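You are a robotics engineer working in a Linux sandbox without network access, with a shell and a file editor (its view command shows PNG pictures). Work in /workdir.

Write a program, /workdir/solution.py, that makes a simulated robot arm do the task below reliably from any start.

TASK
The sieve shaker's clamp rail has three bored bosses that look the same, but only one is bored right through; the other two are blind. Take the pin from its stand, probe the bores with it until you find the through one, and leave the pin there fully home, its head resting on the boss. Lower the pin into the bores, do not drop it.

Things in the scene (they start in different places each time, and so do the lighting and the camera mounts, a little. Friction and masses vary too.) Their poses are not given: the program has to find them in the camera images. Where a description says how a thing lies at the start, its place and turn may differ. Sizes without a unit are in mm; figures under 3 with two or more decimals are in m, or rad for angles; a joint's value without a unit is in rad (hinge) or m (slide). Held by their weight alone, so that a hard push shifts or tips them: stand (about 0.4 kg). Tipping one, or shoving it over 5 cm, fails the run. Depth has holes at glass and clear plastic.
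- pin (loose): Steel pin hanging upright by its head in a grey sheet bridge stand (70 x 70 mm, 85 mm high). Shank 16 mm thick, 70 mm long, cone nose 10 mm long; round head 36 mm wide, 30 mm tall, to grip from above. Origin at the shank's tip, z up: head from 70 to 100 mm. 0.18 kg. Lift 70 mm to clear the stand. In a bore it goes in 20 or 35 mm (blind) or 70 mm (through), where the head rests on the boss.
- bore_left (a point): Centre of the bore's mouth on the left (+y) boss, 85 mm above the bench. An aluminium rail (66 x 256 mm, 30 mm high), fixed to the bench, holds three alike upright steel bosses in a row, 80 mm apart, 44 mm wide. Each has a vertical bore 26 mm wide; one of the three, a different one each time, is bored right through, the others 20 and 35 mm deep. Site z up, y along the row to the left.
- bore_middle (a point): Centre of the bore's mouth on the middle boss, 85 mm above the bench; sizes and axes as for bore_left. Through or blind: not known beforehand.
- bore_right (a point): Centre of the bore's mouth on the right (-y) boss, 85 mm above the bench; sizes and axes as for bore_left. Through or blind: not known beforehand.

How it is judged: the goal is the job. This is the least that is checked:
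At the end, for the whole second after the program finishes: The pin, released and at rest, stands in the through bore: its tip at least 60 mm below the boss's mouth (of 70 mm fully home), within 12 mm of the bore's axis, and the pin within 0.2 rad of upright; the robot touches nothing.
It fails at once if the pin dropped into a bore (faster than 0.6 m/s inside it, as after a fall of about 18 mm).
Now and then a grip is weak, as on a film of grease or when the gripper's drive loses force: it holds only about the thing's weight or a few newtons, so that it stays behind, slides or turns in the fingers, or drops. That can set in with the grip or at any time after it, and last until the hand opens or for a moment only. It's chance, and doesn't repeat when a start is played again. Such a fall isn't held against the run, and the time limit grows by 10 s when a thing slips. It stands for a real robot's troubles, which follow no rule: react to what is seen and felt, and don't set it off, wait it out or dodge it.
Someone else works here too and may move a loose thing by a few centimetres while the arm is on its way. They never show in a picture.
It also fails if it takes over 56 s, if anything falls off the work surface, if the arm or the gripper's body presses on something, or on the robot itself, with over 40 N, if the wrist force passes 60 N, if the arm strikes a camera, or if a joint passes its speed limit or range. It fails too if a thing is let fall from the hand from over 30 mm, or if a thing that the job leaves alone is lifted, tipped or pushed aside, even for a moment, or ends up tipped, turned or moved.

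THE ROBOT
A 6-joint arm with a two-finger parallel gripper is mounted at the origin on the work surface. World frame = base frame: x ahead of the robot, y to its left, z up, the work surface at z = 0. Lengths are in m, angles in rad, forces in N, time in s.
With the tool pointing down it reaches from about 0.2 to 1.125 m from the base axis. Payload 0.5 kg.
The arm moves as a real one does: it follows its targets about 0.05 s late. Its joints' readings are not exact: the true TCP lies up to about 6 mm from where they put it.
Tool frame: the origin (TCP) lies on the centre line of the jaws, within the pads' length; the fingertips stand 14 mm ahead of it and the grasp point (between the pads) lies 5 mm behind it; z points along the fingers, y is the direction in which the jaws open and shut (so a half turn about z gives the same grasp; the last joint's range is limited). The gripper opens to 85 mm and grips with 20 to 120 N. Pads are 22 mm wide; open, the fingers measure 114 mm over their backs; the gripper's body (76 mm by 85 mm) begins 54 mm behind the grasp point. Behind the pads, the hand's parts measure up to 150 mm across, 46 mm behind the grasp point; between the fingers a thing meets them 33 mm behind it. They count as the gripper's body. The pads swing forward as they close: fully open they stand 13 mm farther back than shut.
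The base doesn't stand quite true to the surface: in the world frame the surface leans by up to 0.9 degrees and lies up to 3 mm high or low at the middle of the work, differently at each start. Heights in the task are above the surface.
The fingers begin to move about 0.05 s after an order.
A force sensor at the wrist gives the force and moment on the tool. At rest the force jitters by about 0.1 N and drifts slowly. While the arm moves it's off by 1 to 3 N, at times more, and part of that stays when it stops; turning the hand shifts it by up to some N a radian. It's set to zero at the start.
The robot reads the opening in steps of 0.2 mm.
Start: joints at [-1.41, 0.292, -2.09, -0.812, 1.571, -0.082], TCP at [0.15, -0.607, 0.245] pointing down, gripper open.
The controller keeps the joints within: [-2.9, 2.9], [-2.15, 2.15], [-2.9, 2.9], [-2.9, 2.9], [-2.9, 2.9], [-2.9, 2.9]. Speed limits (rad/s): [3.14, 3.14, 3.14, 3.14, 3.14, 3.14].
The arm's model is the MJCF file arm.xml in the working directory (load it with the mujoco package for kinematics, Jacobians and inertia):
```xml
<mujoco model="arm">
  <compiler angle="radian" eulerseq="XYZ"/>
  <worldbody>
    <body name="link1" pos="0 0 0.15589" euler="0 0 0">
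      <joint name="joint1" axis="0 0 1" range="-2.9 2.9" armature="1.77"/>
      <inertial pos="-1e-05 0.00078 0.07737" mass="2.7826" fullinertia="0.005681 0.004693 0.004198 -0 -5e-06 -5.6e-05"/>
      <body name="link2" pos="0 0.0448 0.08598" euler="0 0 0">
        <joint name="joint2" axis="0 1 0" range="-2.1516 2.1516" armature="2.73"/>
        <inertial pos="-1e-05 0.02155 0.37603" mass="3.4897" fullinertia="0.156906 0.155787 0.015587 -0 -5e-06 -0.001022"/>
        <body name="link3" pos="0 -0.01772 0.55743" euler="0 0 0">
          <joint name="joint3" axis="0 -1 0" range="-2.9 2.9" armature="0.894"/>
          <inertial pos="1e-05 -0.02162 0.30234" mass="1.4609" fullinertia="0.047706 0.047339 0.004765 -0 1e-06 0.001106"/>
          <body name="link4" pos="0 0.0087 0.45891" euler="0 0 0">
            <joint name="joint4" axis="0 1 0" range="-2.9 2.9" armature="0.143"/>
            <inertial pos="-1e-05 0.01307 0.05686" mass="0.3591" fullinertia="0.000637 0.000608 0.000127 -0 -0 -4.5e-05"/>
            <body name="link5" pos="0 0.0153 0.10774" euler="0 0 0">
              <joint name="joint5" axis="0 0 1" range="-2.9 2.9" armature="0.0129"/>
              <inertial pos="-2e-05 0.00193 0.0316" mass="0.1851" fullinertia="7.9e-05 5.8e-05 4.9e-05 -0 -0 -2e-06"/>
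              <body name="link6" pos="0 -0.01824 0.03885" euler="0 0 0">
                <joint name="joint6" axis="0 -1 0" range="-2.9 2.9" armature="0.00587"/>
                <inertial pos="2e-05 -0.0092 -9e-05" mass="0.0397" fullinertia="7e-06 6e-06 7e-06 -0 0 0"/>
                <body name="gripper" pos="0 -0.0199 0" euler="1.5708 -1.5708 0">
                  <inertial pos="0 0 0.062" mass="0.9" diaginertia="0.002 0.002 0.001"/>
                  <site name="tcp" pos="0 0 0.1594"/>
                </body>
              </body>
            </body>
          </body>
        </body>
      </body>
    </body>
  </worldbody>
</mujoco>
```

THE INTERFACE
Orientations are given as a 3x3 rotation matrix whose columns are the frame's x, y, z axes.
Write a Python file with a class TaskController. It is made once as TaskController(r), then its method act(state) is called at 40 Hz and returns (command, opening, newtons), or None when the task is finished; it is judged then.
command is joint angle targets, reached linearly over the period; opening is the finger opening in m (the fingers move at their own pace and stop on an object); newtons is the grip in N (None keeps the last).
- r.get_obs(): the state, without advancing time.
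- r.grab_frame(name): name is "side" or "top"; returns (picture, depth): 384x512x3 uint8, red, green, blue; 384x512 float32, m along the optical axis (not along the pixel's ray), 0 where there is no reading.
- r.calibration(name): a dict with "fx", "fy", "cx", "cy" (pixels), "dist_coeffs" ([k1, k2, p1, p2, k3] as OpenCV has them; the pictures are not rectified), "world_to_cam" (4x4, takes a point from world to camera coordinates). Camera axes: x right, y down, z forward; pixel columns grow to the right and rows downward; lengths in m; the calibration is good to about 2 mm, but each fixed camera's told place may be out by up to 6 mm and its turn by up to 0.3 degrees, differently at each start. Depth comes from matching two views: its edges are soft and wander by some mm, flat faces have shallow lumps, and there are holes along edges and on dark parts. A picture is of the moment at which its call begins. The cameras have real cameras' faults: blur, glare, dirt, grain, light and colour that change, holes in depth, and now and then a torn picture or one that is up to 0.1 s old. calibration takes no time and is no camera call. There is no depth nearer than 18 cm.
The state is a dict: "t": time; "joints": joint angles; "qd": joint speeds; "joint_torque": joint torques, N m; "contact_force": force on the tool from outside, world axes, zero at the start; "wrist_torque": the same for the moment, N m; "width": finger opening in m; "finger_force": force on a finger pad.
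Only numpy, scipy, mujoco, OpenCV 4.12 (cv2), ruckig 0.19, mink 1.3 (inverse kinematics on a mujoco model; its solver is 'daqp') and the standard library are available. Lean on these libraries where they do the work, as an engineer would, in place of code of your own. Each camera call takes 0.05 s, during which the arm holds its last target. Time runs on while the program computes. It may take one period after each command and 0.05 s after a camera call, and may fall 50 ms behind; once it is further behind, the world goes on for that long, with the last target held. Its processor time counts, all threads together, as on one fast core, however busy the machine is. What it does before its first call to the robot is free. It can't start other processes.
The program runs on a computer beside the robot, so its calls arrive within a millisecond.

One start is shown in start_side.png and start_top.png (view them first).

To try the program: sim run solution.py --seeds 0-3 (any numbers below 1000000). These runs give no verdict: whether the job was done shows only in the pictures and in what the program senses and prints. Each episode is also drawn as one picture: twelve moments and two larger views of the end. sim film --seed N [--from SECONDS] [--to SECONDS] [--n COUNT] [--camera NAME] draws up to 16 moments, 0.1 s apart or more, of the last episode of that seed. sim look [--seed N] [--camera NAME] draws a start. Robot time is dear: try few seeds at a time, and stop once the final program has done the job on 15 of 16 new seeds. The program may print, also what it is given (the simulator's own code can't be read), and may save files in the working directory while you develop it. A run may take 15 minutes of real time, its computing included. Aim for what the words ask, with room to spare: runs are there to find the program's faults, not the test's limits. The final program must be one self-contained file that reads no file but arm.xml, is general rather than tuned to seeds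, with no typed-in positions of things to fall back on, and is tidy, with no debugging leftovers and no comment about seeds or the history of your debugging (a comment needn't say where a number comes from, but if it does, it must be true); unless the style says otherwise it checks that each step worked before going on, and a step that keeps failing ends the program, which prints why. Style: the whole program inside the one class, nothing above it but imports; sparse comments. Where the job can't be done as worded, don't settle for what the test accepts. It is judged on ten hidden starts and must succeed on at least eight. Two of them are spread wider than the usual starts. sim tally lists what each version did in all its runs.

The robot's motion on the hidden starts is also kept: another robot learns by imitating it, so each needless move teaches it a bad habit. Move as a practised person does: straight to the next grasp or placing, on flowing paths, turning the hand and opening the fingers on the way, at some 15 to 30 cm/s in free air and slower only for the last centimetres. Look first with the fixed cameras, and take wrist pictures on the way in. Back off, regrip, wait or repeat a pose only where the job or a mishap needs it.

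View /workdir/start_side.png

View /workdir/start_top.png

```bash
cd /workdir; ls -la; sim --help; sim run --help; sim look --help; sim film --help; nproc
```

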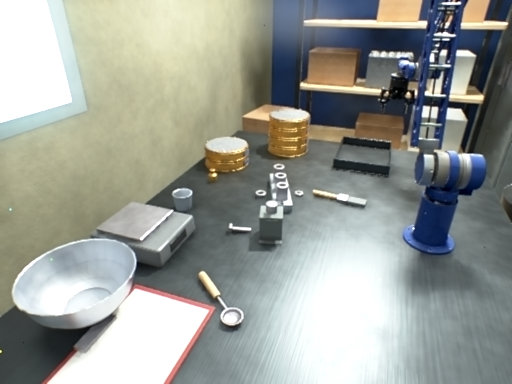

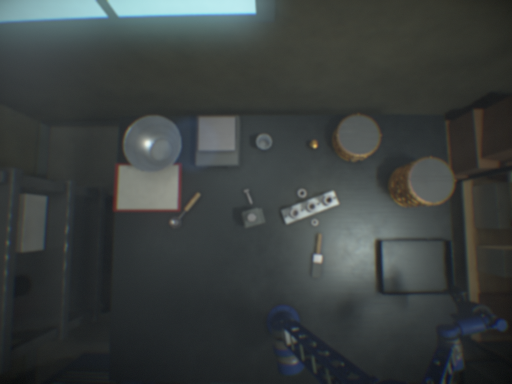

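```text
total 428
drwxr-xr-x  3 agent agent   4096 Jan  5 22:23 .
drwxr-xr-x 23 root  root    4096 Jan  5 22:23 ..
-rw-r--r--  1 agent agent   2062 Jan  1  1970 arm.xml
drwxr-xr-x  2 agent agent   4096 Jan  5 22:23 pics
-rw-r--r--  1 agent agent 224943 Jan  1  1970 start_side.png
-rw-r--r--  1 agent agent 194317 Jan  1  1970 start_top.png
usage: sim [-h] {run,look,film,tally} ...

positional arguments:
  {run,look,film,tally}

options:
  -h, --help            show this help message and exit
usage: sim run [-h] [--seeds SEEDS] [--film] program

positional arguments:
  program

options:
  -h, --help     show this help message and exit
  --seeds SEEDS
  --film
usage: sim look [-h] [--seed SEED] [--camera CAMERA]

options:
  -h, --help       show this help message and exit
  --seed SEED
  --camera CAMERA
usage: sim film [-h] [--seed SEED] [--from START] [--to STOP] [--n N]
                [--camera CAMERA]

options:
  -h, --help       show this help message and exit
  --seed SEED
  --from START
  --to STOP
  --n N
  --camera CAMERA
4
```

```bash
cd /workdir; mkdir -p data; cat > grab.py <<'E'
import numpy as np, pickle, time, os
class TaskController:
    def __init__(s,r):
        s.r=r
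    def act(s,st):
        r=s.r
        d={'st':st}
        for n in('top','side'):
            d[n]=dict(cal=r.calibration(n),fr=[r.grab_frame(n) for _ in range(6)])
        f='data/%d.pkl'%time.time_ns()
        pickle.dump(d,open(f,'wb'))
        print(f, r.get_obs()['t'])
        if len(os.listdir('data'))<2: print(st,d['top']['cal'],d['side']['cal'])
        return None
E
time sim run grab.py --seeds 0-7; ls data pics
```

```text
seed 0: ran (1.9 s)
  peaks (forces smoothed over 0.04 s; joint_speed as a share of its limit): {'wrist_N': 0.15, 'joint_speed': 0.0}
  printed:
    data/1799188038803842013.pkl 0.6
seed 1: ran (1.9 s)
  peaks (forces smoothed over 0.04 s; joint_speed as a share of its limit): {'wrist_N': 0.06, 'joint_speed': 0.0}
  printed:
    data/1799188038766699015.pkl 0.6
seed 2: ran (1.9 s)
  peaks (forces smoothed over 0.04 s; joint_speed as a share of its limit): {'wrist_N': 0.06, 'joint_speed': 0.0}
  printed:
    data/1799188038492969671.pkl 0.6
seed 3: ran (1.9 s)
  peaks (forces smoothed over 0.04 s; joint_speed as a share of its limit): {'wrist_N': 0.15, 'joint_speed': 0.0}
  printed:
    data/1799188038374363628.pkl 0.6
    {'t': 0.0, 'joints': array([-1.40977638,  0.2926924 , -2.09164094, -0.81106122,  1.57081946,
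           -0.08180023]), 'qd': array([-0.00020318,  0.00089346, -0.00144965,  0.00239153, -0.00088406,
           -0.00069085]), 'joint_torque': array([-2.75442596e-01, -1.76232828e+01,  1.31742792e+01, -1.75317050e+00,
           -5.10905121e-03, -3.35785594e-03]), 'contact_force': array([0., 0., 0.]), 'wrist_torque': array([-0.0090265 ,  0.0014138 ,  0.00688113]), 'finger_force': 0.0, 'width': 0.085455} {'fx': 267.2, 'fy': 267.2, 'cx': 264.4142857142857, 'cy': 198.35714285714286, 'dist_coeffs': array([-0.0295,  0.    ,  0.    ,  0.    ,  0.    ]), 'world_to_cam': array([[ 0.0150547 , -0.99984046, -0.00961254,  0.04320892],
           [-0.99860056, -0.0145472 , -0.05084591,  0.5247139 ],
           [ 0.05069797,  0.01036456, -0.99866025,  1.2246394 ],
           [ 0.        ,  0.        ,  0.        ,  1.        ]])} {'fx': 351.616, 'fy': 351.616, 'cx': 255.5, 'cy': 191.5, 'dist_coeffs': array([-0.05,  0.06,  0.  ,  0.  ,  0.  ]), 'world_to_cam': array([[-0.9468319 , -0.32170847, -0.00360702,  0.53055311],
           [-0.15307095,  0.4603132 , -0.87446043,  0.11085744],
           [ 0.28298169, -0.8274149 , -0.48508345,  1.0916075 ],
           [ 0.        ,  0.        ,  0.        ,  1.        ]])}
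seed 4: ran (1.9 s)
  peaks (forces smoothed over 0.04 s; joint_speed as a share of its limit): {'wrist_N': 0.15, 'joint_speed': 0.0}
  printed:
    data/1799188046031168422.pkl 0.6
seed 5: ran (1.9 s)
  peaks (forces smoothed over 0.04 s; joint_speed as a share of its limit): {'wrist_N': 0.05, 'joint_speed': 0.0}
  printed:
    data/1799188046006687863.pkl 0.6
seed 6: ran (1.9 s)
  peaks (forces smoothed over 0.04 s; joint_speed as a share of its limit): {'wrist_N': 0.16, 'joint_speed': 0.0}
  printed:
    data/1799188046866455692.pkl 0.6
seed 7: ran (1.9 s)
  peaks (forces smoothed over 0.04 s; joint_speed as a share of its limit): {'wrist_N': 0.14, 'joint_speed': 0.0}
  printed:
    data/1799188046638117576.pkl 0.6
8 run
data:
1799188038374363628.pkl
1799188038492969671.pkl
1799188038766699015.pkl
1799188038803842013.pkl
1799188046006687863.pkl
1799188046031168422.pkl
1799188046638117576.pkl
1799188046866455692.pkl

pics:

real	0m16.339s
user	0m0.022s
sys	0m0.007s
```

```bash
cd /workdir/data; i=0; for f in 1799188038803842013 1799188038766699015 1799188038492969671 1799188038374363628 1799188046031168422 1799188046006687863 1799188046866455692 1799188046638117576; do mv $f.pkl s$i.pkl; i=$((i+1)); done; cd ..
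cat > viz.py <<'E'
import numpy as np, pickle, cv2,sys
def rays(c):
    u,v=np.meshgrid(np.arange(512.),np.arange(384.))
    K=np.array([[c['fx'],0,c['cx']],[0,c['fy'],c['cy']],[0,0,1]])
    p=cv2.undistortPoints(np.stack([u,v],-1).reshape(-1,1,2),K,c['dist_coeffs']).reshape(384,512,2)
    return np.dstack([p,np.ones((384,512))])
def cloud(c,d):
    T=np.linalg.inv(c['world_to_cam'])
    return (rays(c)*d[...,None])@T[:3,:3].T+T[:3,3]
if __name__=='__main__':
  for n in('top','side'):
    rows=[]
    for s in range(8):
        d=pickle.load(open(f'data/s{s}.pkl','rb'))[n]
        im,dp=d['fr'][0]
        P=cloud(d['cal'],dp)
        h=cv2.applyColorMap(np.clip((P[...,2]+.02)/.15*255,0,255).astype('u1'),cv2.COLORMAP_TURBO);h[dp==0]=0
        sl=np.s_[140:280,190:390] if n=='top' else np.s_[140:280,180:380]
        rows.append(cv2.resize(np.hstack([im[sl][...,::-1],h[sl]]),None,fx=2.4,fy=2.4,interpolation=cv2.INTER_NEAREST))
    cv2.imwrite(f'pics/{n}.png',np.hstack([np.vstack(rows[:4]),np.vstack(rows[4:])]))
E
python3 viz.py
```

View /workdir/pics/top.png

View /workdir/pics/side.png

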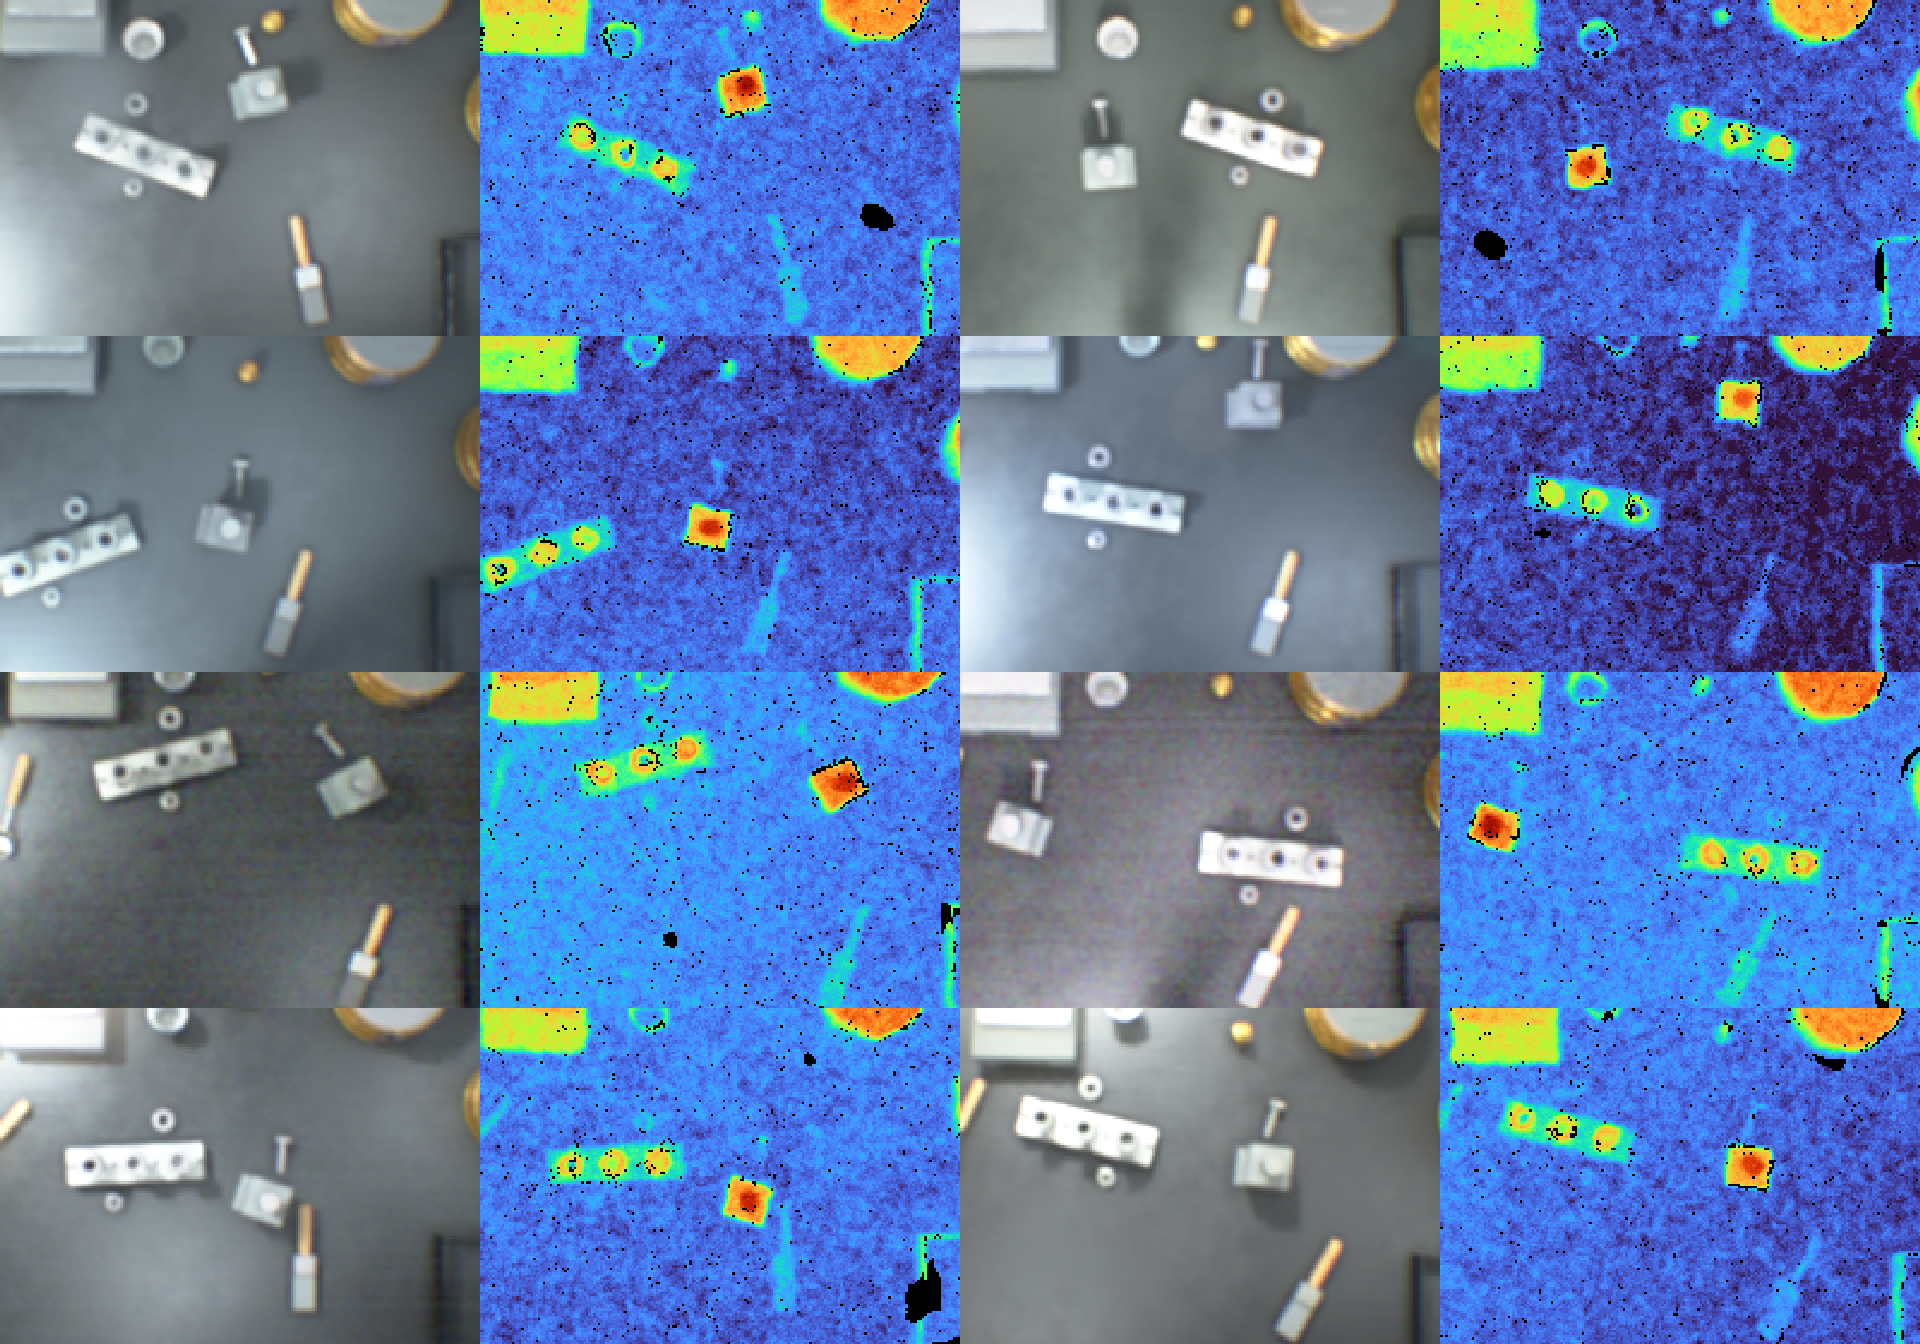

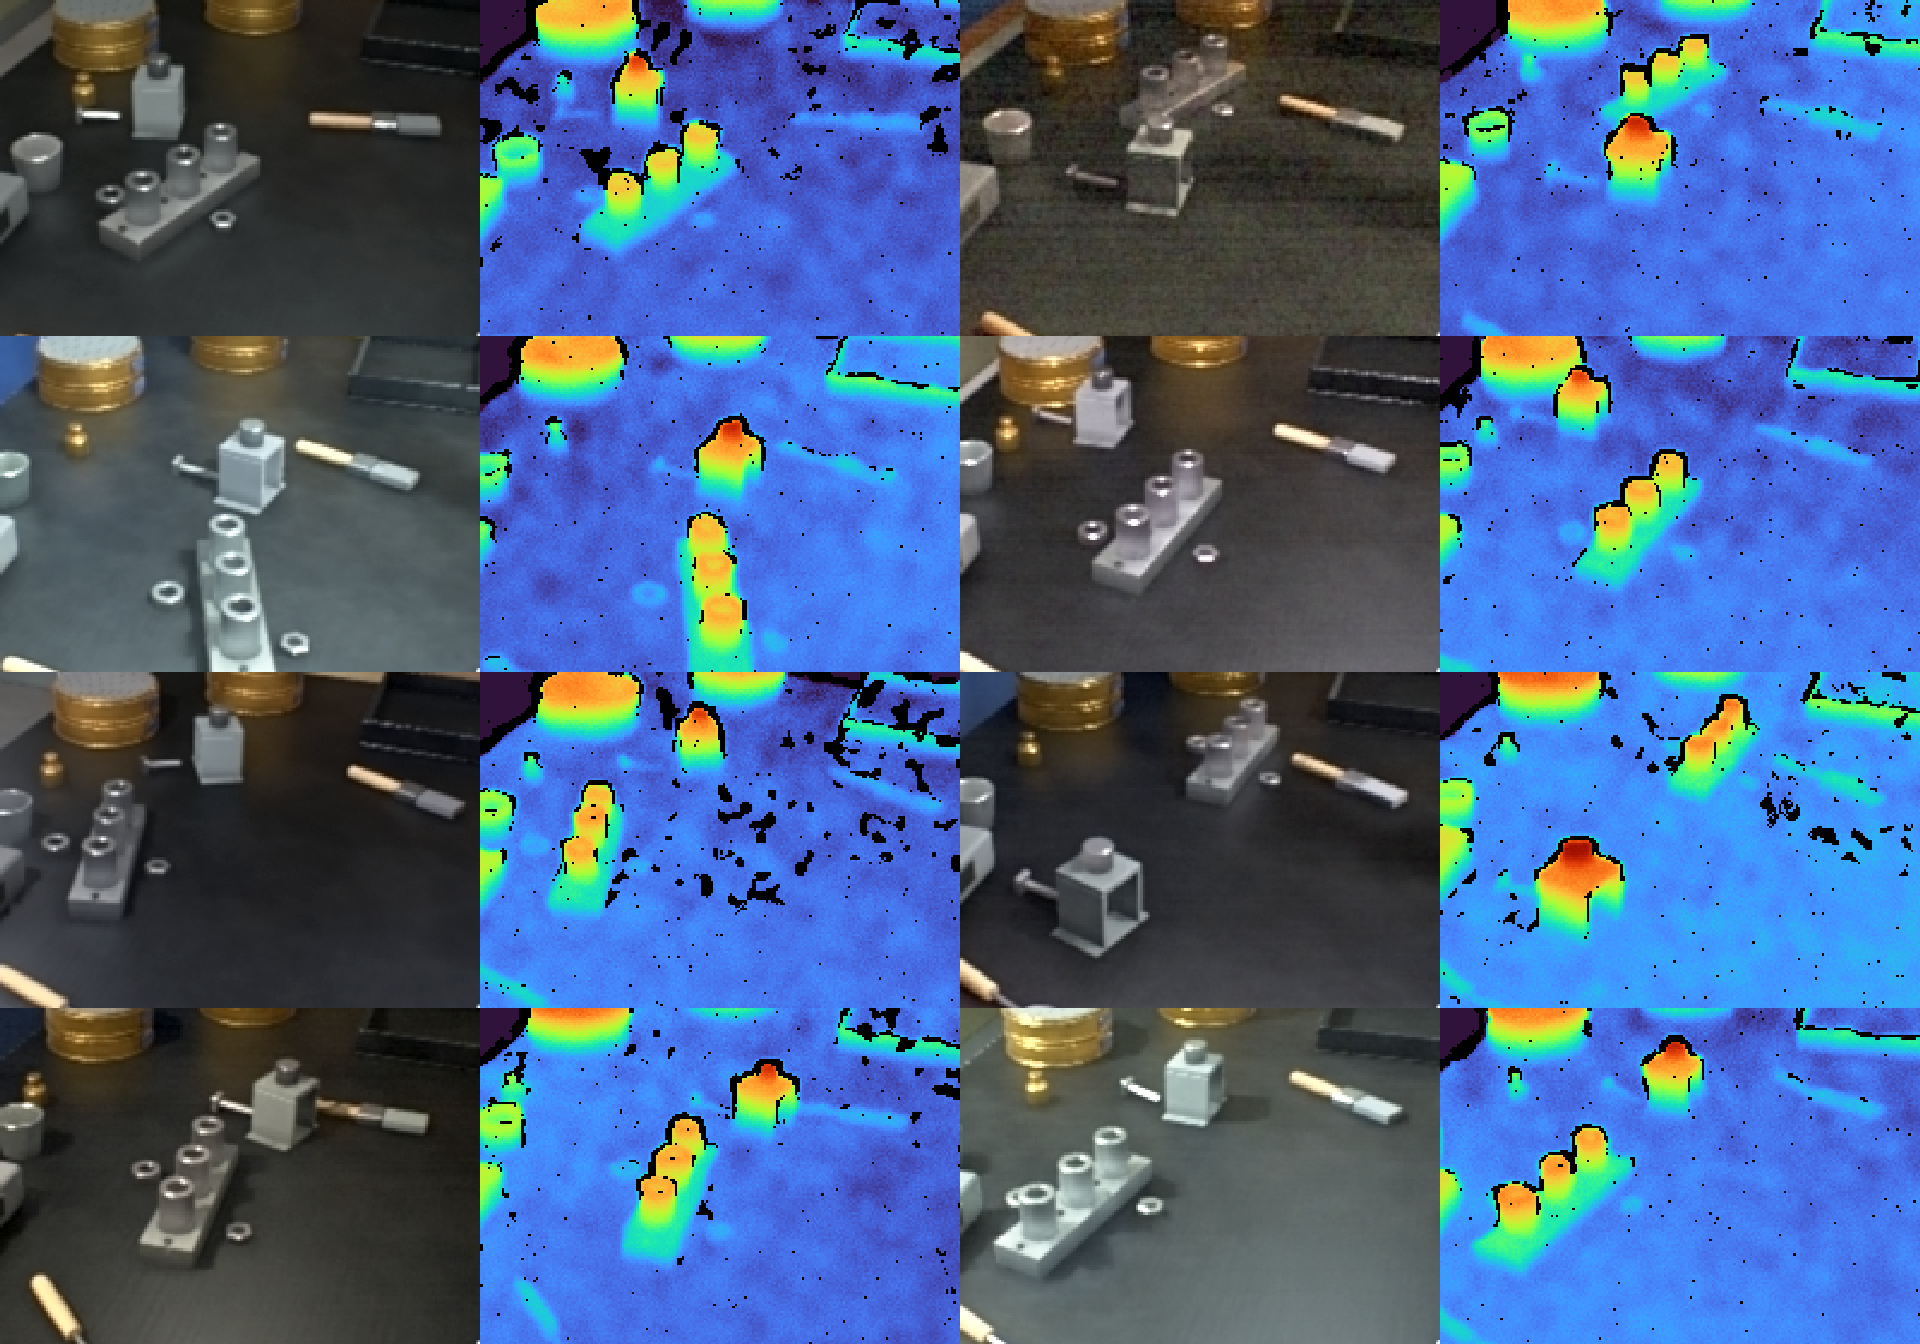

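```bash
cd /workdir; cat > viz2.py <<'E'
from viz import *
import warnings; warnings.simplefilter('ignore')
def plane(P):
    p=P.reshape(-1,3);p=p[np.isfinite(p[:,2])]
    p=p[(abs(p[:,2])<.03)&(p[:,0]>.2)&(p[:,0]<.85)&(abs(p[:,1])<.45)]
    A=np.c_[p[:,:2],np.ones(len(p))];k=np.ones(len(p),bool)
    for t in(.012,.006,.005,.004):
        c=np.linalg.lstsq(A[k],p[k,2],rcond=None)[0];r=p[:,2]-A@c;k=abs(r)<t
    return c,r[abs(r)<.012].std()
if __name__=='__main__':
  rows=[]
  for s in range(8):
    D=pickle.load(open(f'data/s{s}.pkl','rb'))
    for n in('side','top'):
        d=D[n]
        dp=np.array([f[1] for f in d['fr']]);dp[dp==0]=np.nan
        im=np.mean([f[0] for f in d['fr']],0).astype('u1')
        P=cloud(d['cal'],np.nanmean(dp,0));c,sd=plane(P)
        print(s,n,np.round(np.linalg.inv(d['cal']['world_to_cam'])[:3,3],3),np.round(c[:2]*1000,1),round((c@[.55,0,1])*1000,1),round(sd*1000,2),round(plane(cloud(d['cal'],dp[0]))[1]*1000,2))
    H=P[...,2]-P[...,:2]@c[:2]-c[2]
    h=cv2.applyColorMap(np.clip((np.nan_to_num(H)+.01)/.13*255,0,255).astype('u1'),cv2.COLORMAP_TURBO);h[np.isnan(H)]=0
    cx,cy=[(145,155),(62,218),(163,90),(133,155),(297,135),(153,165),(315,187),(125,120)][s]
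    cx=int(cx/2.4)+190;cy=int(cy/2.4)+140
    sl=np.s_[cy-20:cy+20,cx-36:cx+36]
    rows.append(cv2.resize(np.hstack([im[sl][...,::-1],h[sl]]),None,fx=6,fy=6,interpolation=cv2.INTER_NEAREST))
  cv2.imwrite(f'pics/top.png',np.hstack([np.vstack(rows[:4]),np.vstack(rows[4:])]))
E
python3 viz2.py
```

View /workdir/pics/top.png

```text
0 side [0.203 1.01  0.649] [-3.9 10.1] -5.2 2.67 2.92
0 top [0.454 0.045 1.24 ] [-1.7  7.9] 2.3 2.59 4.44
1 side [0.227 1.013 0.638] [-15.5  -1.7] -0.9 2.7 3.12
1 top [0.468 0.077 1.22 ] [-12.8   3.6] -5.1 2.6 4.37
2 side [0.202 1.017 0.651] [ 6.4 11.7] 1.1 2.56 2.92
2 top [0.448 0.034 1.22 ] [ 3.4 11.4] 8.4 2.58 4.28
3 side [0.21  1.023 0.628] [16.6  0.6] 2.4 2.49 2.86
3 top [0.461 0.038 1.25 ] [13.   0.3] 2.8 2.69 4.62
4 side [0.201 1.026 0.636] [-10.5  -1.1] -0.9 2.52 2.85
4 top [0.481 0.05  1.247] [-9.9 -1.3] -5.1 2.65 4.56
5 side [0.209 1.004 0.664] [ 1.9 15.3] 0.2 2.55 2.97
5 top [0.457 0.039 1.25 ] [-1.2 13.7] -11.3 2.66 4.53
6 side [0.211 1.037 0.634] [-6.3  2.4] 8.4 2.57 2.94
6 top [0.462 0.056 1.221] [-8.9 -0.2] 5.1 2.55 4.36
7 side [0.191 1.001 0.643] [ 7.1 11.6] 3.4 2.47 2.8
7 top [0.429 0.04  1.228] [ 9.8 10.9] -0.1 2.61 4.42
```

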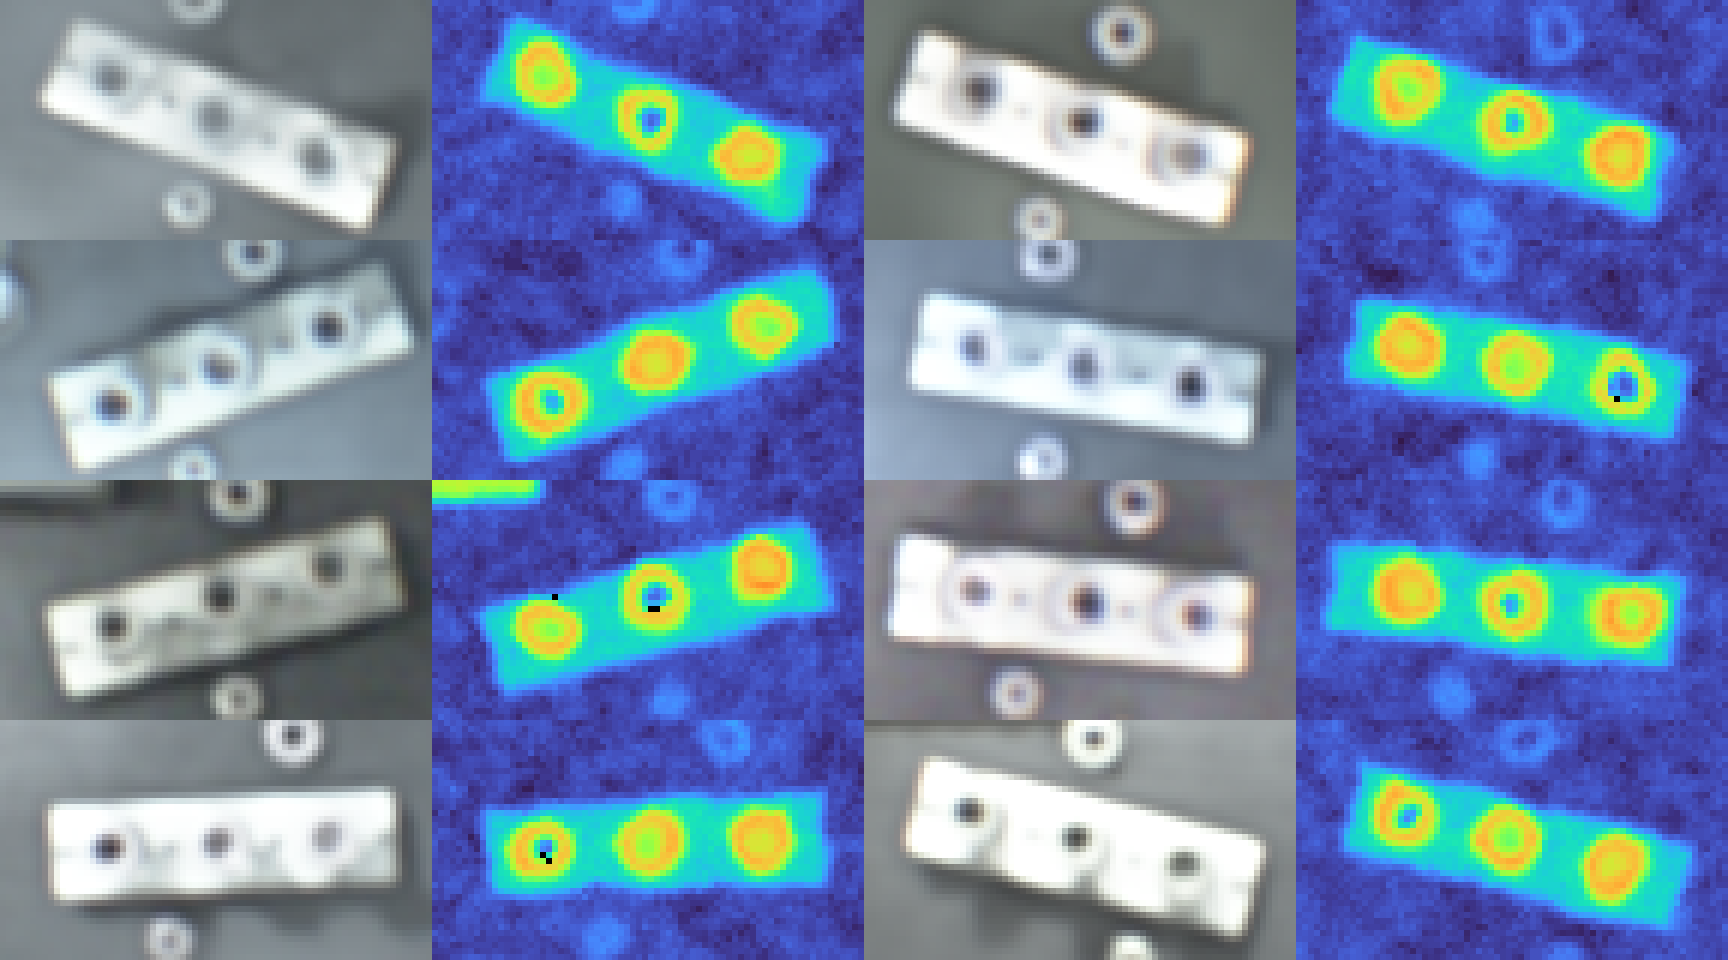

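```bash
cd /workdir; cat > per.py <<'E'
from viz2 import *
from scipy.optimize import least_squares
from scipy.spatial.transform import Rotation as Rot
import time
def loc(p,x):
    c,s=np.cos(x[2]),np.sin(x[2]);d=p[:,:2]-x[:2]
    return c*d[:,0]+s*d[:,1],-s*d[:,0]+c*d[:,1],p[:,2]
def comb(*d):
    d=np.array(d);return np.linalg.norm(np.maximum(d,0),axis=0)+np.minimum(d.max(0),0)
def rail(u,v,z):
    r=np.hypot(u,v-np.clip(np.round(v/.08),-1,1)*.08)
    return np.minimum(comb(abs(u)-.033,abs(v)-.128,z-.03,.013-r),comb(abs(r-.0175)-.0045,z-.085))
def stand(u,v,z):
    return np.minimum(comb(abs(u)-.035,abs(v)-.035,z-.085),comb(np.hypot(u,v)-.018,z-.115))
def railh(u,v):
    r=np.hypot(u,v-np.clip(np.round(v/.08),-1,1)*.08)
    return np.where(r<.022,.07,np.where((abs(u)<.033)&(abs(v)<.128),.03,0)),(abs(u)<.048)&(abs(v)<.143)
def standh(u,v):
    m=np.maximum(abs(u),abs(v))
    return np.where(np.hypot(u,v)<.018,.115,np.where(m<.035,.085,0)),m<.058
def hmap(P):
    p=P.reshape(-1,3);p=p[np.isfinite(p[:,2])]
    i=np.round((p[:,:2]-[.1,-.7])/.005).astype(int);k=(i>=0).all(1)&(i<[200,280]).all(1)
    H=np.zeros((200,280),'f4');np.maximum.at(H,(i[k,0],i[k,1]),np.minimum(p[k,2],.2).astype('f4'));return cv2.medianBlur(H,3)
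def find(H,f,angs,n):
    g=np.arange(-n,n+1)*.005;X,Y=np.meshgrid(g,g,indexing='ij');best=(9,)
    for a in angs:
        T,M=f(np.cos(a)*X+np.sin(a)*Y,-np.sin(a)*X+np.cos(a)*Y)
        S=cv2.matchTemplate(H,T.astype('f4'),cv2.TM_SQDIFF,mask=M.astype('f4'))/M.sum()
        i,j=np.unravel_index(S.argmin(),S.shape)
        S2=S.copy();S2[max(0,i-25):i+25,max(0,j-25):j+25]=9
        best=min(best,(S[i,j]**.5,.1+(i+n)*.005,-.7+(j+n)*.005,a,S2.min()**.5))
    return best
def fit(P,f,x,zmin=.012):
    p=P.reshape(-1,3);p=p[p[:,2]>zmin]
    for _ in range(2):
        q=p[f(*loc(p,x))<.012]
        r=least_squares(lambda x:f(*loc(q,x)),x,loss='soft_l1',f_scale=.002,x_scale=[1,1,15]);x=r.x
    return x,r.fun.std(),len(q)
if __name__=='__main__':
  np.set_printoptions(precision=1,suppress=True,linewidth=200)
  for s in range(8):
    D=pickle.load(open(f'data/s{s}.pkl','rb'));o={}
    for n in('top','side'):
        d=D[n]
        dp=np.array([f[1] for f in d['fr'][:3]]);dp[dp==0]=np.nan
        P=cloud(d['cal'],np.nanmean(dp,0));c,sd=plane(P)
        R=Rot.from_rotvec([c[1],-c[0],0]).as_matrix();m=np.array([.55,0,0])
        P=(P-m-[0,0,c@[.55,0,1]])@R+m
        if n=='top':
            t=time.time();H=hmap(P);a=find(H,railh,np.arange(-1.57,1.57,.1),31);b=find(H,standh,np.arange(-.78,.78,.2),17);print(s,np.array(a)*1000,np.array(b)*1000,time.time()-t)
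            xr=np.array(a[1:4]);xs=np.array(b[1:4])
        xr,e1,n1=fit(P,rail,xr);xs,e2,n2=fit(P,stand,xs,.06);xh=fit(P,stand,xs,.095)[0]
        o[n]=np.r_[xr,xs]*1000
        print('  ',n,o[n],'head',(xh-xs)[:2]*1000,round(e1*1000,1),round(e2*1000,1),n1,n2)
        if n=='top':
            g=np.mean([f[0] for f in d['fr'][:3]],(0,3)).astype('f4');cal=d['cal']
            L=cv2.GaussianBlur(g,(0,0),1.3)-cv2.GaussianBlur(g,(0,0),2.2)
            K=np.array([[cal['fx'],0,cal['cx']],[0,cal['fy'],cal['cy']],[0,0,1]]);W=cal['world_to_cam']
            gg=np.arange(-8,8.1,.25)*1e-3;G=np.stack(np.meshgrid(gg,gg,[0]),-1).reshape(-1,3);out=[]
            from scipy.ndimage import map_coordinates
            for k in(-1,0,1):
                q=G+[xr[0]-np.sin(xr[2])*.08*k,xr[1]+np.cos(xr[2])*.08*k,.085]
                w=(q-m)@R.T+m+[0,0,c@[.55,0,1]]
                uv=cv2.projectPoints(w@W[:3,:3].T+W[:3,3],np.zeros(3),np.zeros(3),K,cal['dist_coeffs'])[0][:,0]
                out.append(G[map_coordinates(L,uv.T[::-1]).argmin()][:2]*1000)
            print('     rgb',*out,np.mean(out,0))
    print('   diff',o['top']-o['side'])
E
python3 per.py
```

```text
0 [  10.8  520.   120.  -370.    28.8] [ 18.4 635.  -95.  220.   35.2] 0.1861429214477539
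   top [ 521.9  122.8 -374.1  639.1  -94.8  237.7] head [ 0.3 -0.4] 3.4 2.6 854 265
     rgb [-2.   0.2] [-1.2  0. ] [-4.2  0.2] [-2.5  0.2]
   side [ 520.4  120.2 -349.5  637.6  -94.   281.6] head [-0.4 -0.3] 2.6 3.0 1521 254
   diff [  1.4   2.6 -24.6   1.4  -0.7 -43.9]
1 [ 11.  405.  255.  330.   29.3] [  14.9  455.   -40.  -180.    35.2] 0.17186307907104492
   top [ 404.3  255.3  362.8  455.   -41.4 -225.4] head [0.1 1. ] 3.4 3.0 895 240
     rgb [-1.5 -1. ] [-3.5  0.5] [-1.2 -0.8] [-2.1 -0.4]
   side [ 401.3  253.9  349.   460.9  -47.7 -232.1] head [-3.6  0.8] 3.6 2.7 1635 326
   diff [ 3.   1.4 13.8 -5.9  6.3  6.7]
2 [ 12.5 630.  115.  230.   28.7] [  17.3  585.  -235.   420.    34. ] 0.1726839542388916
   top [ 630.6  113.4  273.1  585.5 -235.4  484.2] head [-0.6 -2.3] 3.1 3.1 862 279
     rgb [-4.   0.2] [-3.5 -0.8] [-2.5 -1. ] [-3.3 -0.5]
   side [ 630.4  117.3  273.4  583.6 -231.   386.8] head [ 2.8 -0.7] 3.2 3.4 1039 203
   diff [ 0.2 -3.9 -0.3  1.9 -4.4 97.3]
3 [ 11.3 495.  135.   30.   28.7] [  16.7  430.  -110.  -380.    32.5] 0.17794227600097656
   top [ 494.9  136.2   64.6  431.  -110.7 -275.9] head [-0.6  0.5] 3.5 2.6 847 253
     rgb [1.2 0.2] [ 1.  -0.5] [ 0.8 -1.5] [ 1.  -0.6]
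   side [ 499.1  143.2   63.   437.  -102.9 -308.6] head [-2.7 -1.2] 2.9 2.8 1275 288
   diff [-4.2 -6.9  1.6 -6.1 -7.8 32.8]
4 [  12.   565.  -170.  -370.    29.1] [ 17.8 515.  110.   20.   33.2] 0.1713709831237793
   top [ 564.1 -168.9 -318.6  515.5  109.2   76.5] head [ 0.7 -0. ] 3.4 2.8 869 243
     rgb [-5.2  0.8] [-2.5  2. ] [-2.3  1. ] [-3.3  1.2]
   side [ 566.3 -168.4 -349.8  516.3  106.1  166. ] head [-0.3 -1.5] 2.9 2.2 848 416
   diff [ -2.2  -0.5  31.2  -0.8   3.  -89.6]
5 [  11.4  490.    95.  -170.    29.3] [  16.7  675.  -175.  -180.    32.6] 0.17862486839294434
   top [ 492.2   98.4 -188.6  677.3 -179.   -50.1] head [-1.3 -0.7] 3.3 2.9 815 241
     rgb [-2.3 -1. ] [-3. -1.] [-3.5  1. ] [-2.9 -0.3]
   side [ 491.7   99.1 -180.3  681.1 -174.2  -10.9] head [-2.2  1. ] 2.8 3.4 1326 247
   diff [  0.5  -0.6  -8.2  -3.7  -4.8 -39.3]
6 [  10.3  480.  -200.   -70.    28.4] [  16.8  525.   270.  -380.    32.7] 0.17701983451843262
   top [ 480.5 -200.3  -96.2  528.4  271.8 -190.3] head [ 0.6 -0.5] 3.3 3.0 911 254
     rgb [-0.8  5. ] [-0.2  2.5] [-0.8  2.5] [-0.6  3.3]
   side [ 479.6 -189.2 -113.8  529.9  278.9 -298.1] head [-1.5  1.1] 3.2 2.8 752 560
   diff [  0.8 -11.1  17.6  -1.5  -7.1 107.8]
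7 [  11.7  580.   180.  -170.    28.7] [  16.8  520.  -160.  -180.    32. ] 0.1744709014892578
   top [ 582.   178.3 -213.3  521.2 -160.7 -204.3] head [1.1 0.5] 3.3 2.8 883 255
     rgb [-0.8 -1.2] [-1.5 -1.5] [-1.2 -2. ] [-1.2 -1.6]
   side [ 584.2  182.9 -212.6  527.1 -152.3  -74.5] head [-3.4 -1.6] 2.5 2.6 1632 281
   diff [  -2.2   -4.5   -0.7   -5.8   -8.4 -129.9]
```

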